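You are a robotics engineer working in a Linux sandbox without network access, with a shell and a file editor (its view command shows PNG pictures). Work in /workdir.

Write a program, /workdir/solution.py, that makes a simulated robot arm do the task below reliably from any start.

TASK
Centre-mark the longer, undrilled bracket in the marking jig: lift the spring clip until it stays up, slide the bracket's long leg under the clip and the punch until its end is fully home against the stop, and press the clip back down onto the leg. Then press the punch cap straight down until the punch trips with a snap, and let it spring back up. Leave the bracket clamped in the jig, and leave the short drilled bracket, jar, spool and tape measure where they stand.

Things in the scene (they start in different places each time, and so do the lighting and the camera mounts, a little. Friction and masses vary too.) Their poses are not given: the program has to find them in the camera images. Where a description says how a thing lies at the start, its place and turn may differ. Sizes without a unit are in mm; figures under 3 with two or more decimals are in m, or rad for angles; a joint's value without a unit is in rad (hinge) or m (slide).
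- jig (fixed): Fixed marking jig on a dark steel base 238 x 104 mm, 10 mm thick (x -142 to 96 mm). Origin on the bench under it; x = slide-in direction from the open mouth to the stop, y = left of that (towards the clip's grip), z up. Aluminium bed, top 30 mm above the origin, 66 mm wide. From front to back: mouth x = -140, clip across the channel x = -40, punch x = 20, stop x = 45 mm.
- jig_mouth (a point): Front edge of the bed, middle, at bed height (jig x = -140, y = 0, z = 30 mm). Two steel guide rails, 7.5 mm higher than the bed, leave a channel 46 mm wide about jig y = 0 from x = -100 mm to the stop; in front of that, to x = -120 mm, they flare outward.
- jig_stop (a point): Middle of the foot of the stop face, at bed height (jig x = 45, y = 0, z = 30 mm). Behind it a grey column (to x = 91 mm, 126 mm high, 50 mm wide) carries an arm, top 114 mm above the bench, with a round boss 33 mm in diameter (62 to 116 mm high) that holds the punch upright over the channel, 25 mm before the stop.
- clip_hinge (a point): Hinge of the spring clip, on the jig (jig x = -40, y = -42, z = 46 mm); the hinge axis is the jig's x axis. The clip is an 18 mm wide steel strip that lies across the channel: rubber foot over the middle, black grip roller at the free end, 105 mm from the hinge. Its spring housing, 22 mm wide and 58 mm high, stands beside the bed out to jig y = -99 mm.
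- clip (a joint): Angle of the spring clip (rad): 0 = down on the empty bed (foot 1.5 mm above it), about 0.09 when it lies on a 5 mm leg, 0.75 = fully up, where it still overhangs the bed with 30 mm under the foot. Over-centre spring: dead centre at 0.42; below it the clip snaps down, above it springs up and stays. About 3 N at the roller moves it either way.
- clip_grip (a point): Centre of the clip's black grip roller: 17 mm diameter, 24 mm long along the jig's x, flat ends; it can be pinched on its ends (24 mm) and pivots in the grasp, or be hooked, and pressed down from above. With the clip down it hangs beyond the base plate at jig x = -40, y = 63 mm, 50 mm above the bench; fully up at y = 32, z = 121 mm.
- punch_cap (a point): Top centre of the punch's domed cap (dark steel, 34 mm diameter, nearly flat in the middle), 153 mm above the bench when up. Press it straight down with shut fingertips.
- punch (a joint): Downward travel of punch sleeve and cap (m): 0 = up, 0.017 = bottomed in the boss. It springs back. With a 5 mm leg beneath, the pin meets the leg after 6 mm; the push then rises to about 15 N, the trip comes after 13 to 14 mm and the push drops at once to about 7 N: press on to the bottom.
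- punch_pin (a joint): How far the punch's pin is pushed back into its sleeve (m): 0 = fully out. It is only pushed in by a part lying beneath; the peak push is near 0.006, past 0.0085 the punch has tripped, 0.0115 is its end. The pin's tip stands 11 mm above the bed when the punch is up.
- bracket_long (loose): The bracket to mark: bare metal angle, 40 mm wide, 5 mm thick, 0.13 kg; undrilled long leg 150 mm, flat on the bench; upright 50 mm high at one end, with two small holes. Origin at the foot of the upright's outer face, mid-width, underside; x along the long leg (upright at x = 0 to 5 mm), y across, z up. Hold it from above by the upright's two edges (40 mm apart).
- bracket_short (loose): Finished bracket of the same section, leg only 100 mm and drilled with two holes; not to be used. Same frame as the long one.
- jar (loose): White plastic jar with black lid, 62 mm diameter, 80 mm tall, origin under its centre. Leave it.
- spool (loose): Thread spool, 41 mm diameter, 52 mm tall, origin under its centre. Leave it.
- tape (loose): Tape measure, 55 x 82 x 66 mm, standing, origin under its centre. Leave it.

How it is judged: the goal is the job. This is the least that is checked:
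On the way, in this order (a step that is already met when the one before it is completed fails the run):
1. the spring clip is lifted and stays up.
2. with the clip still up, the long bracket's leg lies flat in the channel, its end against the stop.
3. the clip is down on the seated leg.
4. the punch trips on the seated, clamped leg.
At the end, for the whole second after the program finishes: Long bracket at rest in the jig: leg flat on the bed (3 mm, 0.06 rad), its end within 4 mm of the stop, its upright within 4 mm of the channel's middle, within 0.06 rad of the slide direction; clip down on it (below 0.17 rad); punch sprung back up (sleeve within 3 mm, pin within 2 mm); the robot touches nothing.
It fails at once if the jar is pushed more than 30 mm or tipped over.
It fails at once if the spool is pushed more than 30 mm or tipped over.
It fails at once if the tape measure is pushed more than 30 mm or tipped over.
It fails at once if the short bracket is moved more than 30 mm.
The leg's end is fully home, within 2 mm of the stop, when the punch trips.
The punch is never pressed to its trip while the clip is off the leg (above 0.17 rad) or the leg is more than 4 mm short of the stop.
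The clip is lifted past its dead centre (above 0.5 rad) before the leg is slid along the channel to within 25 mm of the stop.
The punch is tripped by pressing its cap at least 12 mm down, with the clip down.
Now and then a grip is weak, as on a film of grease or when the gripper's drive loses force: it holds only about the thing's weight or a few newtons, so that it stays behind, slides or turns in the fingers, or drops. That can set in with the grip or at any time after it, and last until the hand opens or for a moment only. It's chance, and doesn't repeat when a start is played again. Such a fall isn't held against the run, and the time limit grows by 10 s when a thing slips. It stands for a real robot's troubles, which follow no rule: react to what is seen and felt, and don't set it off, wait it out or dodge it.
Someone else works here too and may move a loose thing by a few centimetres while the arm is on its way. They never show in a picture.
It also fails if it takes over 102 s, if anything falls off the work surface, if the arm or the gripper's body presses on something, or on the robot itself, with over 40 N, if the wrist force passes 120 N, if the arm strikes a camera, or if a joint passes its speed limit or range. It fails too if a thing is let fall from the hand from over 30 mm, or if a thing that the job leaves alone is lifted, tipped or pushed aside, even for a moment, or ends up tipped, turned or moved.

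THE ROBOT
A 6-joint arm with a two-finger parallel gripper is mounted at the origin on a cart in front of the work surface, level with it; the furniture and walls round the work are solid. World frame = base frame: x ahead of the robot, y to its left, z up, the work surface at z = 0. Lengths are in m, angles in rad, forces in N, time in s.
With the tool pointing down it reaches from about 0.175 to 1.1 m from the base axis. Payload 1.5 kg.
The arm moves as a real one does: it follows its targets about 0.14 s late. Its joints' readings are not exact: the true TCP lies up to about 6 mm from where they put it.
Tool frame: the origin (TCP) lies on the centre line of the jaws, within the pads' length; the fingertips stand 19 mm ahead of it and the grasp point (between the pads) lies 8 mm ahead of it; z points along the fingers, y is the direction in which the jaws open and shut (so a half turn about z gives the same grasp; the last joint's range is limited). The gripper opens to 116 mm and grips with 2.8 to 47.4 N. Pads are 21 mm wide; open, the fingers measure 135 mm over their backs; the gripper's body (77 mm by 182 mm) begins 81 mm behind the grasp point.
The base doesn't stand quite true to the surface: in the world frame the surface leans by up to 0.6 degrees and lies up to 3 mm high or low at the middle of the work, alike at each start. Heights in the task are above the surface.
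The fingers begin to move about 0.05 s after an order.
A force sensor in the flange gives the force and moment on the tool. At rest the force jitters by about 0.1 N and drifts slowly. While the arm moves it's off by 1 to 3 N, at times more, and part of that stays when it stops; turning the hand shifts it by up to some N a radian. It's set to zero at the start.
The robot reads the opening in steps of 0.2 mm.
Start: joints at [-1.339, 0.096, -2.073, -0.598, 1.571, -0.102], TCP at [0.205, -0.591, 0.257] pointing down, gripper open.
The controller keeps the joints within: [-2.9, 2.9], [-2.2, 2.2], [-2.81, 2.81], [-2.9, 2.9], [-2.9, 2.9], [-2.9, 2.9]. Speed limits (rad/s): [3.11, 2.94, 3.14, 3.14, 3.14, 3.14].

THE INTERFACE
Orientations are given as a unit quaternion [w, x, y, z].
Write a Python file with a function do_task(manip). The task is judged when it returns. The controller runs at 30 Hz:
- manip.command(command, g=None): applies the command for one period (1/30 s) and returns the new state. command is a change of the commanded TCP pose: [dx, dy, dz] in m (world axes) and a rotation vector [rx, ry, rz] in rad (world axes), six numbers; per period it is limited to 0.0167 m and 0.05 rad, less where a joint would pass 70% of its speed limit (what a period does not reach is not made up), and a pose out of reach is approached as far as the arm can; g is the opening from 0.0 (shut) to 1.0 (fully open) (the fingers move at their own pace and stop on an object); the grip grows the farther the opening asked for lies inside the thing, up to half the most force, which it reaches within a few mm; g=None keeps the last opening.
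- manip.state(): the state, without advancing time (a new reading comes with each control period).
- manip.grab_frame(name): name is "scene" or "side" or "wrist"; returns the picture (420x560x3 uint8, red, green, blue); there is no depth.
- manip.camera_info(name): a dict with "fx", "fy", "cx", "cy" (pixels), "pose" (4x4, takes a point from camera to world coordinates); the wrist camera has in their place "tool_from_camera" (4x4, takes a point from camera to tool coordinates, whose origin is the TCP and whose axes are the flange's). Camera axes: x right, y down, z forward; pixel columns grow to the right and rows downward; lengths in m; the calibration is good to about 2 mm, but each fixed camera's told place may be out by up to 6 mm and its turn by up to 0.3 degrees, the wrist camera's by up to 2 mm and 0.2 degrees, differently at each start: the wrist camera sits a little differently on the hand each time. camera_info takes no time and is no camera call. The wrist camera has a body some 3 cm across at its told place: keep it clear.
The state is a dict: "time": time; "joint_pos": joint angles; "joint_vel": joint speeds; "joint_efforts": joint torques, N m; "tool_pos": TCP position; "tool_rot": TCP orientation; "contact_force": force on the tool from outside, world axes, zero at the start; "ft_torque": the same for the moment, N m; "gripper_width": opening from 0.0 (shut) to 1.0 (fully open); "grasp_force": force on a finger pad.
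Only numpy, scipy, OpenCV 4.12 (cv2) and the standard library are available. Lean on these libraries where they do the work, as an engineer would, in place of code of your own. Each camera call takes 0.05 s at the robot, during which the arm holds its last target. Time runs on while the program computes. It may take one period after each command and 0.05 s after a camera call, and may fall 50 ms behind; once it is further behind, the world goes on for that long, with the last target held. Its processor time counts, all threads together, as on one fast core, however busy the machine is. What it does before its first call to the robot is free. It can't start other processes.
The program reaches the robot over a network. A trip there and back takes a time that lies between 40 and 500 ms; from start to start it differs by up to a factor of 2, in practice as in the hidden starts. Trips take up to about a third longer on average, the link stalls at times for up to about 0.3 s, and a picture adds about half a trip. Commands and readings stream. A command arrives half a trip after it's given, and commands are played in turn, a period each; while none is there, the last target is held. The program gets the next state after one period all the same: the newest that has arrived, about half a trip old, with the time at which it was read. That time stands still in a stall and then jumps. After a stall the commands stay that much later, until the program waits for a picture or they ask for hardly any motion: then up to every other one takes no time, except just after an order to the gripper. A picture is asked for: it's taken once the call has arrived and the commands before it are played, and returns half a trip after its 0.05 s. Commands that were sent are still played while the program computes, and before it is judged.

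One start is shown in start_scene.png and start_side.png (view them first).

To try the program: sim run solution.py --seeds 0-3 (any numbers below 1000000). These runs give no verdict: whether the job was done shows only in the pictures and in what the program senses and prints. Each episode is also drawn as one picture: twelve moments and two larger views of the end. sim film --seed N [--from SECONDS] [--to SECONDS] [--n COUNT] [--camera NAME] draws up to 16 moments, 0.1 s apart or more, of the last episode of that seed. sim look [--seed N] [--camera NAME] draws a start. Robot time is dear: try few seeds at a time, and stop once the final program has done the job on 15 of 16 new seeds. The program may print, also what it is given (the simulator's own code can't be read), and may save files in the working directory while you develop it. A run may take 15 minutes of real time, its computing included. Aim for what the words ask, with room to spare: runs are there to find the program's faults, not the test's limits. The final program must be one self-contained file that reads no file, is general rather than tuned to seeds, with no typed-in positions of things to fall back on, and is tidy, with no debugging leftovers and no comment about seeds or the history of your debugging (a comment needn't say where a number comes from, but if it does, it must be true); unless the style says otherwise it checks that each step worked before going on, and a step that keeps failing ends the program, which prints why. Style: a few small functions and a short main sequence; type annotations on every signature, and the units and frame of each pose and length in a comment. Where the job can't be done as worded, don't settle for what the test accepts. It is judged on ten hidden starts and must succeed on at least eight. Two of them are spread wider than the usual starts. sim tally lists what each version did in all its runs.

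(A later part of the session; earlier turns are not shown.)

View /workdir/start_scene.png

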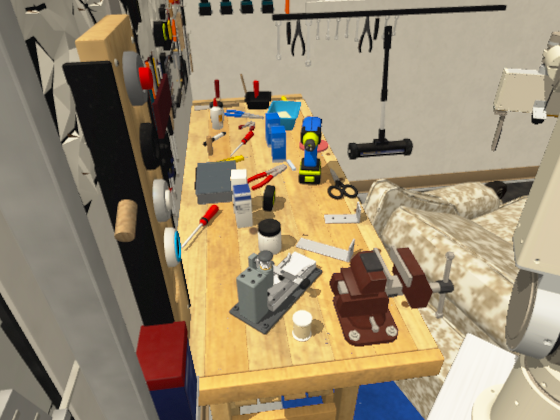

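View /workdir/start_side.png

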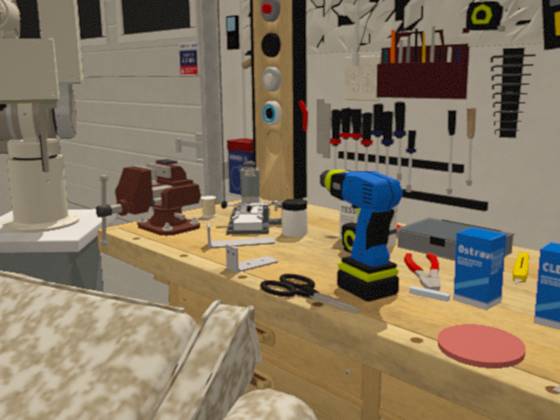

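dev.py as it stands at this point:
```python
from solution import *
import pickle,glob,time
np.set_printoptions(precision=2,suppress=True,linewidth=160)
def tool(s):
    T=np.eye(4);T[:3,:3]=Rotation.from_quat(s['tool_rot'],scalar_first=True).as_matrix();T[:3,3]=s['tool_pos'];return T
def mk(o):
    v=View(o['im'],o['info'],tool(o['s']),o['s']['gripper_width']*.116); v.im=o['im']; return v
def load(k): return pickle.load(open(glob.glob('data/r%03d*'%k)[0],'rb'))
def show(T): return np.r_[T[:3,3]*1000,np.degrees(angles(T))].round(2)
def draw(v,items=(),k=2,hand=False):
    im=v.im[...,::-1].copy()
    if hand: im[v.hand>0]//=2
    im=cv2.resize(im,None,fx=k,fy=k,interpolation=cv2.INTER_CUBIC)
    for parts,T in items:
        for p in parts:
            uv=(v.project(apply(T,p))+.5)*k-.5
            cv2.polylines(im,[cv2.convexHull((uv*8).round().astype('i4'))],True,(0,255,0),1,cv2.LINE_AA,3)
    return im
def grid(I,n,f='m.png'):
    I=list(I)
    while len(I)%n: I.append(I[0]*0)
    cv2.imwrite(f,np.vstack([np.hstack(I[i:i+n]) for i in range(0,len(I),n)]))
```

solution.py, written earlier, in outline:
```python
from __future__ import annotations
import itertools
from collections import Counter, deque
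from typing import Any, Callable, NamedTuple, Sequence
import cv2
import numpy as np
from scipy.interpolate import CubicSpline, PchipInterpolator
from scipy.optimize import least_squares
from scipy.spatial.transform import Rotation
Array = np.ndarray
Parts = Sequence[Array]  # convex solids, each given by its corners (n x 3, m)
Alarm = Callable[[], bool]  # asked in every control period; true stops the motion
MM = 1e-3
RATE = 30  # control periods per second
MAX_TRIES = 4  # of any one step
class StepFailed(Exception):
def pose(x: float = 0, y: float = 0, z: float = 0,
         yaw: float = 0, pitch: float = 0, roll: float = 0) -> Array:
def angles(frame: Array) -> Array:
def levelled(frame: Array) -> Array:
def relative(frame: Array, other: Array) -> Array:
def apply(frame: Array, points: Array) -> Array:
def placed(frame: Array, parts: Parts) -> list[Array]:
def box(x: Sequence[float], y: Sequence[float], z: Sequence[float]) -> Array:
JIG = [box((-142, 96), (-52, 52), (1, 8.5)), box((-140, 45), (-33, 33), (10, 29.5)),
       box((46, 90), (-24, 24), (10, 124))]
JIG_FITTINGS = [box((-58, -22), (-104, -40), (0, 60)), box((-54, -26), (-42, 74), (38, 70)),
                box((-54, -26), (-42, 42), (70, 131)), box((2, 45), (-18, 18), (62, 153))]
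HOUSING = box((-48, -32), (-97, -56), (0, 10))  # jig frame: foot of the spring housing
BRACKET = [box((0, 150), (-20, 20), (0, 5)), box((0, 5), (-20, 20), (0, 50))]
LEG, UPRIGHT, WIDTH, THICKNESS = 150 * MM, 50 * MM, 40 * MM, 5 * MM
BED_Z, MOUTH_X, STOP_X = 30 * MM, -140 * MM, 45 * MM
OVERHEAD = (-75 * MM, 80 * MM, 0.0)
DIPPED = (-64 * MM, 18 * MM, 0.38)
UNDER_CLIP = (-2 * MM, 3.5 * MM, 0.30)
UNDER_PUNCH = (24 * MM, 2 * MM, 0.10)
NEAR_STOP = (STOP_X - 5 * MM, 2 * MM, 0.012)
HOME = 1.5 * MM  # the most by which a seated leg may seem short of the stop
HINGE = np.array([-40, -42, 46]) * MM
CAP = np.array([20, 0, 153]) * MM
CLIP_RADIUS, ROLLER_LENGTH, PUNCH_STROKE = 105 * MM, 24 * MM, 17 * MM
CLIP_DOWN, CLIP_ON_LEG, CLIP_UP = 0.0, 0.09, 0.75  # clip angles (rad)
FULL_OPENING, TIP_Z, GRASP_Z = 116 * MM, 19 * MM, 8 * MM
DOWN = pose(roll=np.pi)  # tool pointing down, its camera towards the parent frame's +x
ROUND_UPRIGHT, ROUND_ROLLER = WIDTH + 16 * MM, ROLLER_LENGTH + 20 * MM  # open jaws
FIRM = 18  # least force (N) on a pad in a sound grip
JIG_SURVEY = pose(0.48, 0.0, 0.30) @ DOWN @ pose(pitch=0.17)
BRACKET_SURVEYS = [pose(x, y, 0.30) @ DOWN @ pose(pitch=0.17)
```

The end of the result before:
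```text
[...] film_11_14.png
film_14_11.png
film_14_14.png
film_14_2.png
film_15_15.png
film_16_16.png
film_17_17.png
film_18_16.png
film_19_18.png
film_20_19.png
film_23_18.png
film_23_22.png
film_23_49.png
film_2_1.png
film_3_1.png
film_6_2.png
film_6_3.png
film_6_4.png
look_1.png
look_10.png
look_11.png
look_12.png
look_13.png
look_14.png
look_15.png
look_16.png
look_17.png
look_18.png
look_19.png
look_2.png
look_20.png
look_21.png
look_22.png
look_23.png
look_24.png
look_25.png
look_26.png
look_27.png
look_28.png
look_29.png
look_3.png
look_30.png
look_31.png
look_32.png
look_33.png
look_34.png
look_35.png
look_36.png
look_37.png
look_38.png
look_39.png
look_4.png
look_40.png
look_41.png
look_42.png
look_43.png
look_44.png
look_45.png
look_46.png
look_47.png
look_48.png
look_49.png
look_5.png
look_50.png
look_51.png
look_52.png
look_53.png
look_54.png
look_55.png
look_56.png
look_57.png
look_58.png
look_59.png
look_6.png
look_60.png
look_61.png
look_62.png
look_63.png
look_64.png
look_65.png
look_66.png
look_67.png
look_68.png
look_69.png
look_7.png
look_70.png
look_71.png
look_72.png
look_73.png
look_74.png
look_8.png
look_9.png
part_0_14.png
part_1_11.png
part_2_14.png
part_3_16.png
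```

```bash
cd /workdir && cat > t20.py <<'E'
from dev import *
fr,log=load(21)
I=[]
v=mk(fr[0]); fits=[fit_jig(v,g) for g in guesses(v,JIG[0],2)]
jig=levelled(max(fits,key=lambda f: f.support + v.mean(v.tint < METAL, apply(f.pose, HOUSING))).pose)
roller = box((-11, 11), (-7, 7), (-2, 2))
for f in fr:
    if 'inspect' in f['who']:
        v=mk(f); jig=levelled(fit_jig(v,jig).pose)
        print(f['s']['time'],np.array([v.mean(v.grey, apply(jig, roller + roller_centre(a))) for a in np.arange(0,.8,.05)]).round())
        I.append(draw(v,[([roller+roller_centre(a) for a in (0,.5,.75)],jig)],k=2)[100:700,250:900])
grid(I[:6],3)
E
python3 t20.py
```

View /workdir/m.png

```text
4.275 [ 53.  53.  56.  61.  68.  72.  79.  86.  92.  98. 102. 103. 108. 114. 139. 171.]
11.8833 [94. 94. 94. 92. 87. 84. 80. 75. 71. 67. 63. 65. 65. 66. 65. 64.]
18.825 [93. 93. 93. 92. 87. 83. 79. 76. 71. 68. 63. 65. 65. 65. 65. 64.]
25.8 [94. 93. 93. 91. 88. 84. 80. 77. 72. 67. 63. 64. 65. 65. 65. 63.]
32.6667 [93. 93. 93. 90. 88. 84. 80. 76. 71. 67. 64. 65. 65. 65. 66. 65.]
60.9 [94. 94. 94. 92. 89. 83. 80. 75. 71. 66. 61. 62. 62. 61. 61. 59.]
68.5167 [ 52.  51.  52.  56.  62.  68.  75.  83.  89.  97. 104. 106. 110. 124. 147. 170.]
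```

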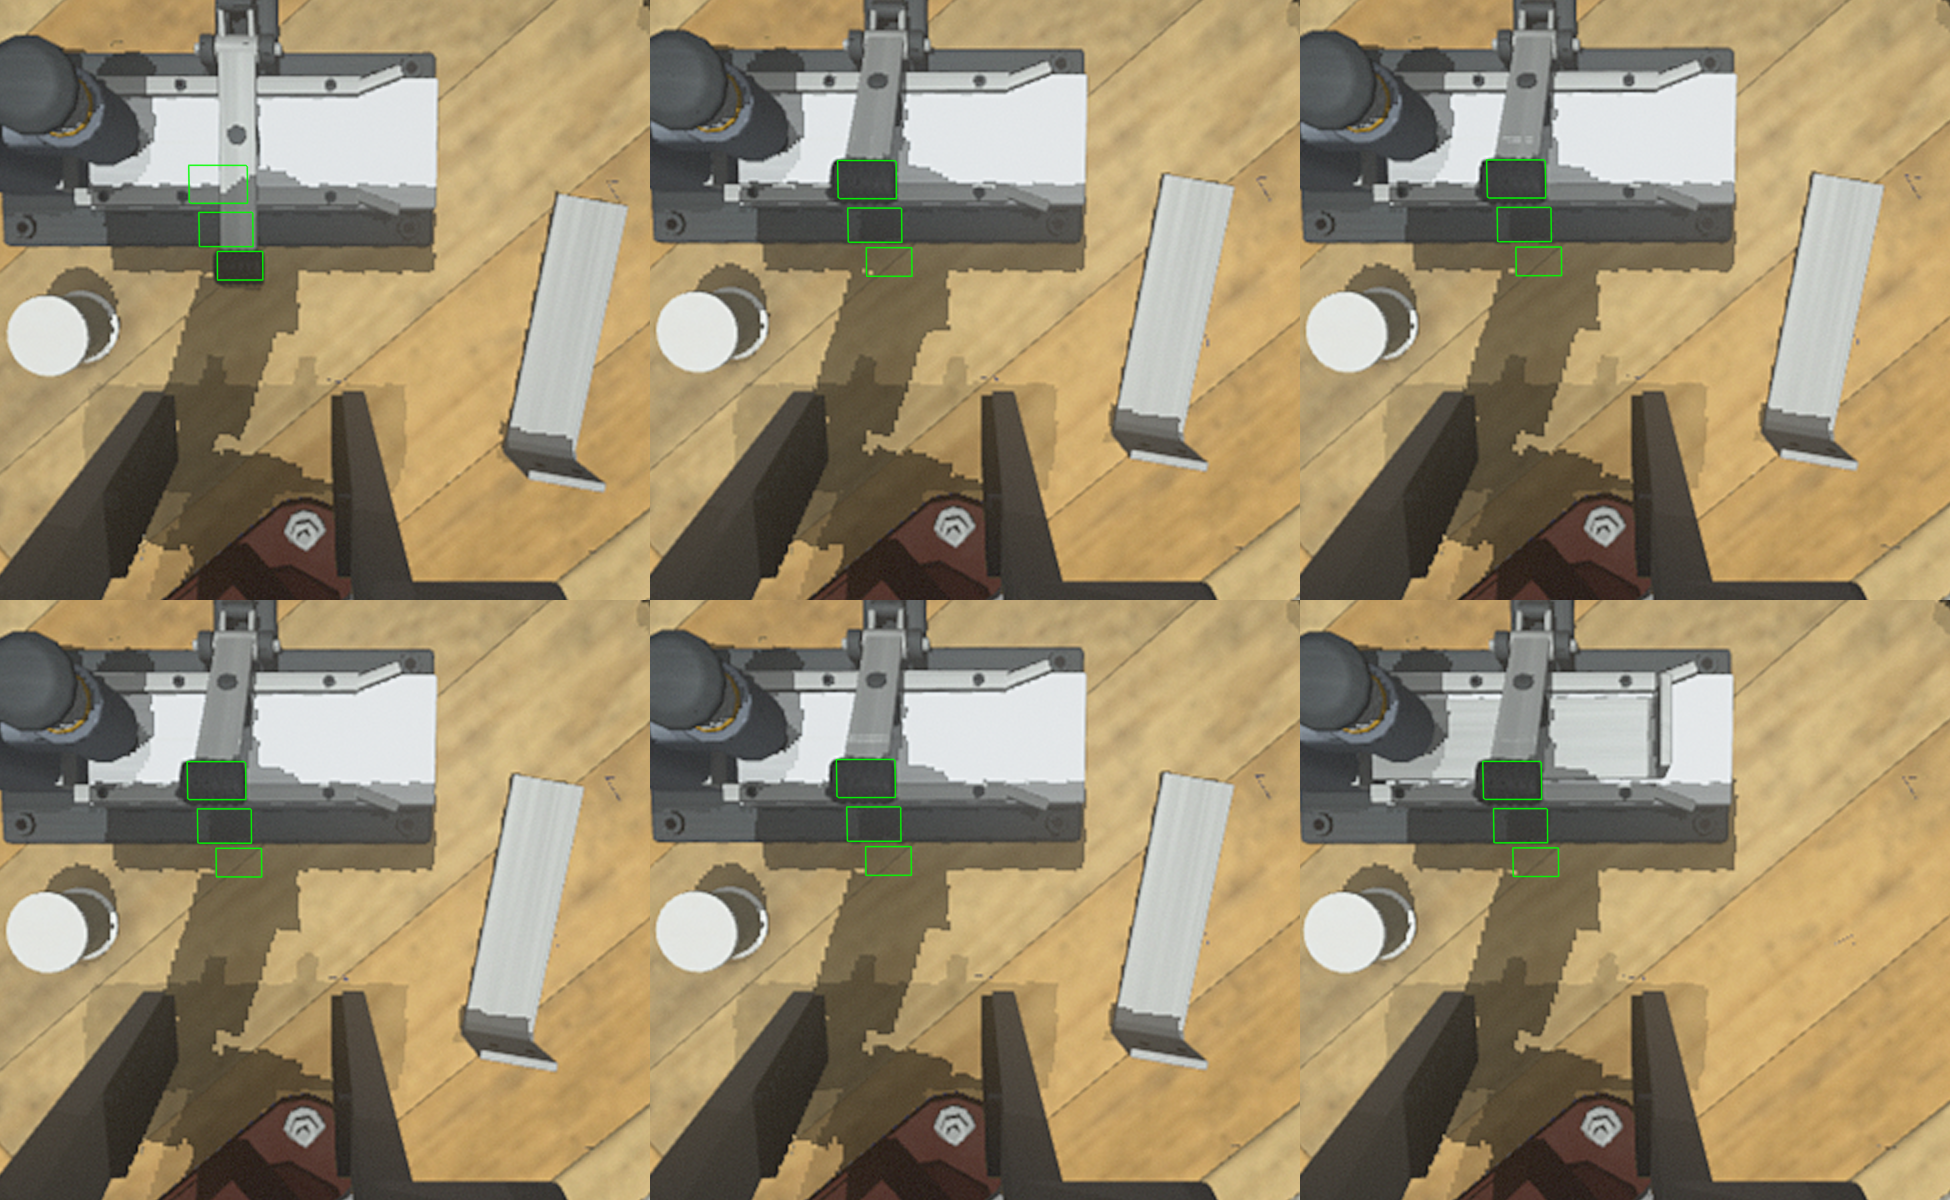

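```bash
cd /workdir && cat > t21.py <<'E'
from dev import *
import solution
roller = box((-11, 11), (-7, 7), (-2, 2))
opts=np.arange(0,.8,.025)
out=[]
for k in range(1,22):
    fr,log=load(k)
    v=mk(fr[0]); fits=[fit_jig(v,g) for g in guesses(v,JIG[0],2)]
    jig=levelled(max(fits,key=lambda f: f.support + v.mean(v.tint < METAL, apply(f.pose, HOUSING))).pose)
    for f in fr:
        if 'inspect' in f['who']:
            v=mk(f); jig=levelled(fit_jig(v,jig).pose)
            if np.linalg.norm((relative(jig,v.tool)-INSPECT)[:3,3])>.02: continue
            out.append((k,f,jig))
pickle.dump(out,open('insp.pk','wb')); print(len(out))
E
python3 t21.py
cat > t22.py <<'E'
from dev import *
out=pickle.load(open('insp.pk','rb'))
opts=np.arange(0,.8,.025)
roller=box((94,116),(0,),(0,))
def parts(a):
    c=pose(*HINGE,roll=a+.04)
    return apply(c,box((-11,11),(98,112),(-2,2))),apply(c,box((-6,6),(72,90),(0,)))
I=[]
for k,f,jig in out:
    v=mk(f)
    S=np.array([[v.mean(v.grey,apply(jig,p)) for p in parts(a)] for a in opts])
    def rep(s):
        a=opts[s.argmin()]; far=np.abs(opts-a)>.19
        return '%.3f m%.2f (%.2f)'%(a,s[far].min()/s.min(),opts[far][s[far].argmin()])
    print(k,'%.0f'%f['s']['time'],rep(S[:,0]),'|',rep(S[:,0]/S[:,1]**.5),'|',rep(S[:,0]/S[:,1]),S[S[:,0].argmin()].round())
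E
python3 t22.py
```

```text
105
1 4 0.025 m1.45 (0.23) | 0.025 m1.45 (0.23) | 0.025 m1.44 (0.23) [ 63. 199.]
1 13 0.725 m1.35 (0.50) | 0.750 m1.97 (0.55) | 0.775 m2.74 (0.58) [ 67. 148.]
1 37 0.750 m1.35 (0.55) | 0.750 m2.02 (0.55) | 0.750 m3.02 (0.55) [ 65. 153.]
1 45 0.025 m1.34 (0.23) | 0.025 m1.34 (0.23) | 0.025 m1.34 (0.23) [ 60. 193.]
2 4 0.000 m1.80 (0.20) | 0.000 m1.80 (0.20) | 0.000 m1.80 (0.20) [ 49. 226.]
2 12 0.725 m2.10 (0.53) | 0.750 m3.27 (0.55) | 0.750 m5.39 (0.55) [ 47. 140.]
2 39 0.725 m2.14 (0.50) | 0.750 m3.36 (0.55) | 0.750 m5.68 (0.55) [ 47. 147.]
2 47 0.000 m1.55 (0.20) | 0.000 m1.56 (0.20) | 0.000 m1.56 (0.20) [ 48. 216.]
3 4 0.000 m1.66 (0.20) | 0.000 m1.64 (0.20) | 0.000 m1.63 (0.20) [ 50. 197.]
3 13 0.725 m1.70 (0.53) | 0.750 m2.66 (0.55) | 0.750 m4.35 (0.55) [ 49. 141.]
3 37 0.725 m1.71 (0.53) | 0.750 m2.71 (0.55) | 0.750 m4.46 (0.55) [ 48. 152.]
3 44 0.000 m1.55 (0.20) | 0.000 m1.54 (0.20) | 0.000 m1.53 (0.23) [ 49. 200.]
4 5 0.000 m2.13 (0.20) | 0.000 m2.12 (0.20) | 0.000 m2.12 (0.20) [ 39. 207.]
4 13 0.475 m2.72 (0.28) | 0.475 m3.21 (0.28) | 0.475 m3.80 (0.28) [ 37. 161.]
4 21 0.750 m2.27 (0.55) | 0.750 m3.74 (0.55) | 0.750 m6.15 (0.55) [ 39. 144.]
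4 29 0.750 m2.26 (0.55) | 0.750 m3.77 (0.55) | 0.750 m6.28 (0.55) [ 39. 143.]
4 38 0.750 m2.27 (0.55) | 0.750 m3.74 (0.55) | 0.750 m6.15 (0.55) [ 39. 142.]
4 64 0.725 m2.54 (0.50) | 0.750 m4.04 (0.55) | 0.750 m6.89 (0.00) [ 39. 139.]
4 72 0.050 m2.14 (0.25) | 0.050 m2.14 (0.25) | 0.050 m2.14 (0.25) [ 37. 190.]
5 4 0.000 m1.79 (0.20) | 0.000 m1.80 (0.20) | 0.000 m1.81 (0.20) [ 38. 188.]
5 13 0.725 m2.63 (0.53) | 0.725 m4.91 (0.53) | 0.725 m6.48 (0.00) [ 36. 139.]
5 38 0.725 m2.71 (0.50) | 0.725 m4.81 (0.53) | 0.750 m6.17 (0.00) [ 36. 134.]
5 46 0.075 m2.17 (0.28) | 0.075 m2.19 (0.28) | 0.075 m2.21 (0.28) [ 37. 183.]
6 4 0.025 m1.75 (0.23) | 0.025 m1.75 (0.23) | 0.025 m1.75 (0.23) [ 61. 225.]
6 13 0.750 m1.51 (0.55) | 0.750 m2.23 (0.55) | 0.750 m3.29 (0.55) [ 64. 170.]
6 38 0.725 m1.70 (0.53) | 0.725 m2.73 (0.53) | 0.750 m3.58 (0.55) [ 61. 166.]
6 46 0.025 m1.63 (0.23) | 0.025 m1.63 (0.23) | 0.025 m1.63 (0.23) [ 56. 216.]
7 4 0.025 m2.05 (0.23) | 0.025 m2.13 (0.23) | 0.025 m2.22 (0.23) [ 44. 167.]
7 13 0.725 m1.66 (0.53) | 0.725 m3.27 (0.53) | 0.750 m5.22 (0.55) [ 40. 201.]
7 31 0.725 m1.64 (0.50) | 0.725 m3.36 (0.53) | 0.725 m6.88 (0.53) [ 42. 203.]
7 56 0.700 m1.66 (0.50) | 0.725 m3.18 (0.53) | 0.750 m4.79 (0.55) [ 41. 175.]
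7 64 0.025 m1.85 (0.23) | 0.050 m2.08 (0.25) | 0.050 m2.12 (0.25) [ 43. 156.]
8 4 0.025 m2.27 (0.23) | 0.025 m2.27 (0.23) | 0.025 m2.27 (0.23) [ 42. 235.]
8 13 0.725 m2.29 (0.53) | 0.750 m3.60 (0.55) | 0.750 m6.44 (0.55) [ 39. 183.]
8 27 0.725 m2.31 (0.53) | 0.725 m4.72 (0.53) | 0.725 m9.65 (0.53) [ 39. 185.]
8 41 0.725 m2.36 (0.50) | 0.725 m4.75 (0.53) | 0.750 m7.41 (0.55) [ 38. 181.]
8 69 0.725 m2.38 (0.50) | 0.725 m4.69 (0.53) | 0.750 m7.08 (0.55) [ 38. 180.]
8 76 0.000 m1.78 (0.20) | 0.000 m1.78 (0.20) | 0.000 m1.78 (0.20) [ 42. 238.]
9 4 0.000 m1.22 (0.20) | 0.000 m1.23 (0.20) | 0.000 m1.23 (0.20) [ 50. 109.]
9 12 0.725 m1.12 (0.50) | 0.750 m1.58 (0.55) | 0.750 m2.25 (0.55) [ 54. 119.]
9 30 0.725 m1.14 (0.50) | 0.750 m1.68 (0.55) | 0.750 m2.48 (0.55) [ 53. 121.]
9 56 0.725 m1.12 (0.50) | 0.750 m1.65 (0.55) | 0.750 m2.42 (0.55) [ 53. 118.]
9 64 0.075 m1.34 (0.28) | 0.075 m1.35 (0.28) | 0.075 m1.35 (0.28) [ 47. 102.]
10 4 0.000 m1.22 (0.20) | 0.000 m1.23 (0.20) | 0.000 m1.23 (0.20) [ 50. 109.]
10 12 0.725 m1.11 (0.50) | 0.750 m1.60 (0.55) | 0.750 m2.30 (0.55) [ 54. 118.]
10 38 0.725 m1.14 (0.50) | 0.750 m1.66 (0.55) | 0.750 m2.43 (0.55) [ 52. 117.]
10 45 0.050 m1.28 (0.25) | 0.050 m1.28 (0.25) | 0.050 m1.29 (0.25) [ 48. 104.]
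11 4 0.000 m2.03 (0.20) | 0.025 m2.22 (0.23) | 0.025 m2.22 (0.23) [ 42. 202.]
11 12 0.750 m2.32 (0.55) | 0.750 m3.75 (0.55) | 0.750 m6.08 (0.55) [ 38. 141.]
11 41 0.725 m2.52 (0.53) | 0.725 m4.50 (0.53) | 0.750 m6.51 (0.55) [ 39. 145.]
11 48 0.000 m1.67 (0.20) | 0.000 m1.67 (0.20) | 0.000 m1.67 (0.20) [ 38. 194.]
12 4 0.000 m1.83 (0.20) | 0.025 m2.09 (0.23) | 0.025 m2.16 (0.23) [ 44. 166.]
12 12 0.725 m1.65 (0.50) | 0.725 m3.45 (0.53) | 0.750 m4.96 (0.55) [ 40. 195.]
12 39 0.725 m1.65 (0.53) | 0.725 m3.18 (0.53) | 0.725 m6.14 (0.53) [ 41. 204.]
12 46 0.000 m1.80 (0.20) | 0.000 m1.81 (0.20) | 0.000 m1.82 (0.20) [ 41. 157.]
13 4 0.000 m1.55 (0.20) | 0.000 m1.55 (0.20) | 0.000 m1.55 (0.20) [ 59. 190.]
13 12 0.700 m1.49 (0.50) | 0.725 m2.24 (0.53) | 0.750 m3.11 (0.55) [ 54. 132.]
13 23 0.725 m1.47 (0.53) | 0.750 m2.12 (0.55) | 0.750 m3.30 (0.55) [ 54. 141.]
13 38 0.725 m1.44 (0.53) | 0.750 m2.06 (0.55) | 0.750 m3.14 (0.55) [ 54. 148.]
13 75 0.725 m1.44 (0.53) | 0.750 m2.06 (0.55) | 0.750 m3.16 (0.55) [ 55. 144.]
13 82 0.025 m1.50 (0.23) | 0.025 m1.50 (0.23) | 0.025 m1.50 (0.23) [ 54. 185.]
14 4 0.000 m1.52 (0.20) | 0.000 m1.52 (0.20) | 0.000 m1.53 (0.20) [ 62. 212.]
14 12 0.725 m1.29 (0.50) | 0.750 m1.94 (0.55) | 0.750 m2.99 (0.55) [ 56. 151.]
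14 34 0.725 m1.80 (0.53) | 0.750 m2.65 (0.55) | 0.750 m4.15 (0.00) [ 57. 157.]
14 42 0.725 m1.81 (0.53) | 0.750 m2.70 (0.55) | 0.750 m4.17 (0.00) [ 58. 165.]
14 49 0.725 m1.78 (0.53) | 0.750 m2.53 (0.55) | 0.750 m3.88 (0.55) [ 58. 156.]
14 57 0.725 m1.79 (0.53) | 0.750 m2.57 (0.55) | 0.750 m3.98 (0.55) [ 58. 151.]
15 4 0.000 m2.01 (0.20) | 0.000 m2.01 (0.20) | 0.000 m2.01 (0.20) [ 39. 219.]
15 11 0.725 m1.92 (0.53) | 0.750 m3.08 (0.55) | 0.750 m5.27 (0.55) [ 37. 145.]
15 30 0.725 m1.99 (0.53) | 0.725 m3.70 (0.53) | 0.750 m5.40 (0.55) [ 37. 150.]
15 56 0.725 m1.96 (0.50) | 0.750 m3.33 (0.55) | 0.750 m6.08 (0.55) [ 37. 157.]
15 64 0.050 m2.15 (0.25) | 0.050 m2.16 (0.25) | 0.050 m2.16 (0.25) [ 38. 219.]
16 4 0.000 m1.52 (0.20) | 0.000 m1.52 (0.20) | 0.000 m1.52 (0.20) [ 59. 201.]
16 12 0.750 m1.27 (0.55) | 0.750 m1.96 (0.55) | 0.750 m3.05 (0.55) [ 56. 167.]
16 32 0.725 m1.34 (0.50) | 0.750 m2.05 (0.55) | 0.750 m3.23 (0.55) [ 54. 150.]
16 47 0.750 m1.31 (0.55) | 0.750 m2.08 (0.55) | 0.750 m3.30 (0.55) [ 54. 161.]
16 54 0.000 m1.38 (0.20) | 0.000 m1.39 (0.20) | 0.000 m1.39 (0.20) [ 59. 204.]
17 5 0.025 m2.00 (0.23) | 0.025 m2.00 (0.23) | 0.025 m2.00 (0.23) [ 41. 203.]
17 12 0.725 m2.37 (0.50) | 0.750 m3.81 (0.55) | 0.750 m4.91 (0.00) [ 37. 129.]
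17 21 0.750 m2.31 (0.55) | 0.750 m3.97 (0.00) | 0.750 m5.10 (0.00) [ 38. 139.]
17 45 0.725 m2.39 (0.50) | 0.750 m3.83 (0.00) | 0.750 m5.00 (0.00) [ 37. 132.]
17 68 0.725 m2.44 (0.50) | 0.750 m3.99 (0.00) | 0.750 m5.16 (0.00) [ 37. 127.]
17 81 0.750 m2.28 (0.55) | 0.750 m3.86 (0.55) | 0.750 m5.21 (0.00) [ 37. 137.]
17 89 0.025 m1.89 (0.23) | 0.025 m1.89 (0.23) | 0.025 m1.90 (0.23) [ 36. 188.]
18 4 0.000 m1.32 (0.20) | 0.000 m1.32 (0.20) | 0.000 m1.32 (0.20) [ 94. 228.]
18 12 0.025 m1.41 (0.23) | 0.025 m1.41 (0.23) | 0.025 m1.42 (0.23) [ 89. 226.]
18 20 0.750 m1.85 (0.55) | 0.750 m2.77 (0.55) | 0.750 m4.14 (0.55) [ 58. 168.]
18 46 0.750 m1.93 (0.55) | 0.750 m2.92 (0.55) | 0.750 m4.41 (0.55) [ 54. 171.]
18 54 0.050 m1.43 (0.25) | 0.050 m1.43 (0.25) | 0.050 m1.43 (0.25) [ 82. 222.]
19 5 0.000 m2.08 (0.20) | 0.000 m2.08 (0.20) | 0.000 m2.08 (0.20) [ 37. 209.]
19 12 0.725 m2.79 (0.50) | 0.750 m4.70 (0.55) | 0.750 m8.35 (0.00) [ 35. 149.]
19 39 0.725 m2.71 (0.50) | 0.750 m4.53 (0.55) | 0.750 m8.14 (0.00) [ 36. 156.]
19 46 0.000 m1.96 (0.20) | 0.000 m1.96 (0.20) | 0.000 m1.96 (0.20) [ 35. 212.]
20 5 0.000 m1.91 (0.20) | 0.000 m1.92 (0.20) | 0.000 m1.93 (0.20) [ 41. 208.]
20 12 0.725 m2.37 (0.50) | 0.750 m3.90 (0.00) | 0.750 m5.13 (0.00) [ 37. 137.]
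20 21 0.750 m2.30 (0.55) | 0.750 m3.94 (0.55) | 0.750 m5.02 (0.00) [ 37. 136.]
20 47 0.750 m2.29 (0.55) | 0.750 m3.81 (0.00) | 0.750 m4.91 (0.00) [ 37. 140.]
20 54 0.025 m1.99 (0.23) | 0.025 m2.00 (0.23) | 0.025 m2.01 (0.23) [ 37. 197.]
21 4 0.025 m1.35 (0.23) | 0.000 m1.28 (0.20) | 0.000 m1.26 (0.62) [ 53. 124.]
21 12 0.500 m1.01 (0.73) | 0.750 m1.44 (0.55) | 0.750 m2.05 (0.55) [63. 65.]
21 19 0.500 m1.02 (0.73) | 0.750 m1.47 (0.55) | 0.750 m2.14 (0.55) [63. 65.]
21 26 0.500 m1.01 (0.73) | 0.775 m1.39 (0.58) | 0.775 m1.91 (0.58) [63. 64.]
21 33 0.500 m1.01 (0.73) | 0.750 m1.49 (0.55) | 0.750 m2.19 (0.55) [64. 65.]
21 61 0.775 m1.04 (0.50) | 0.775 m1.51 (0.58) | 0.775 m2.16 (0.58) [ 59. 146.]
21 69 0.025 m1.29 (0.23) | 0.025 m1.27 (0.23) | 0.025 m1.25 (0.23) [ 51. 127.]
```

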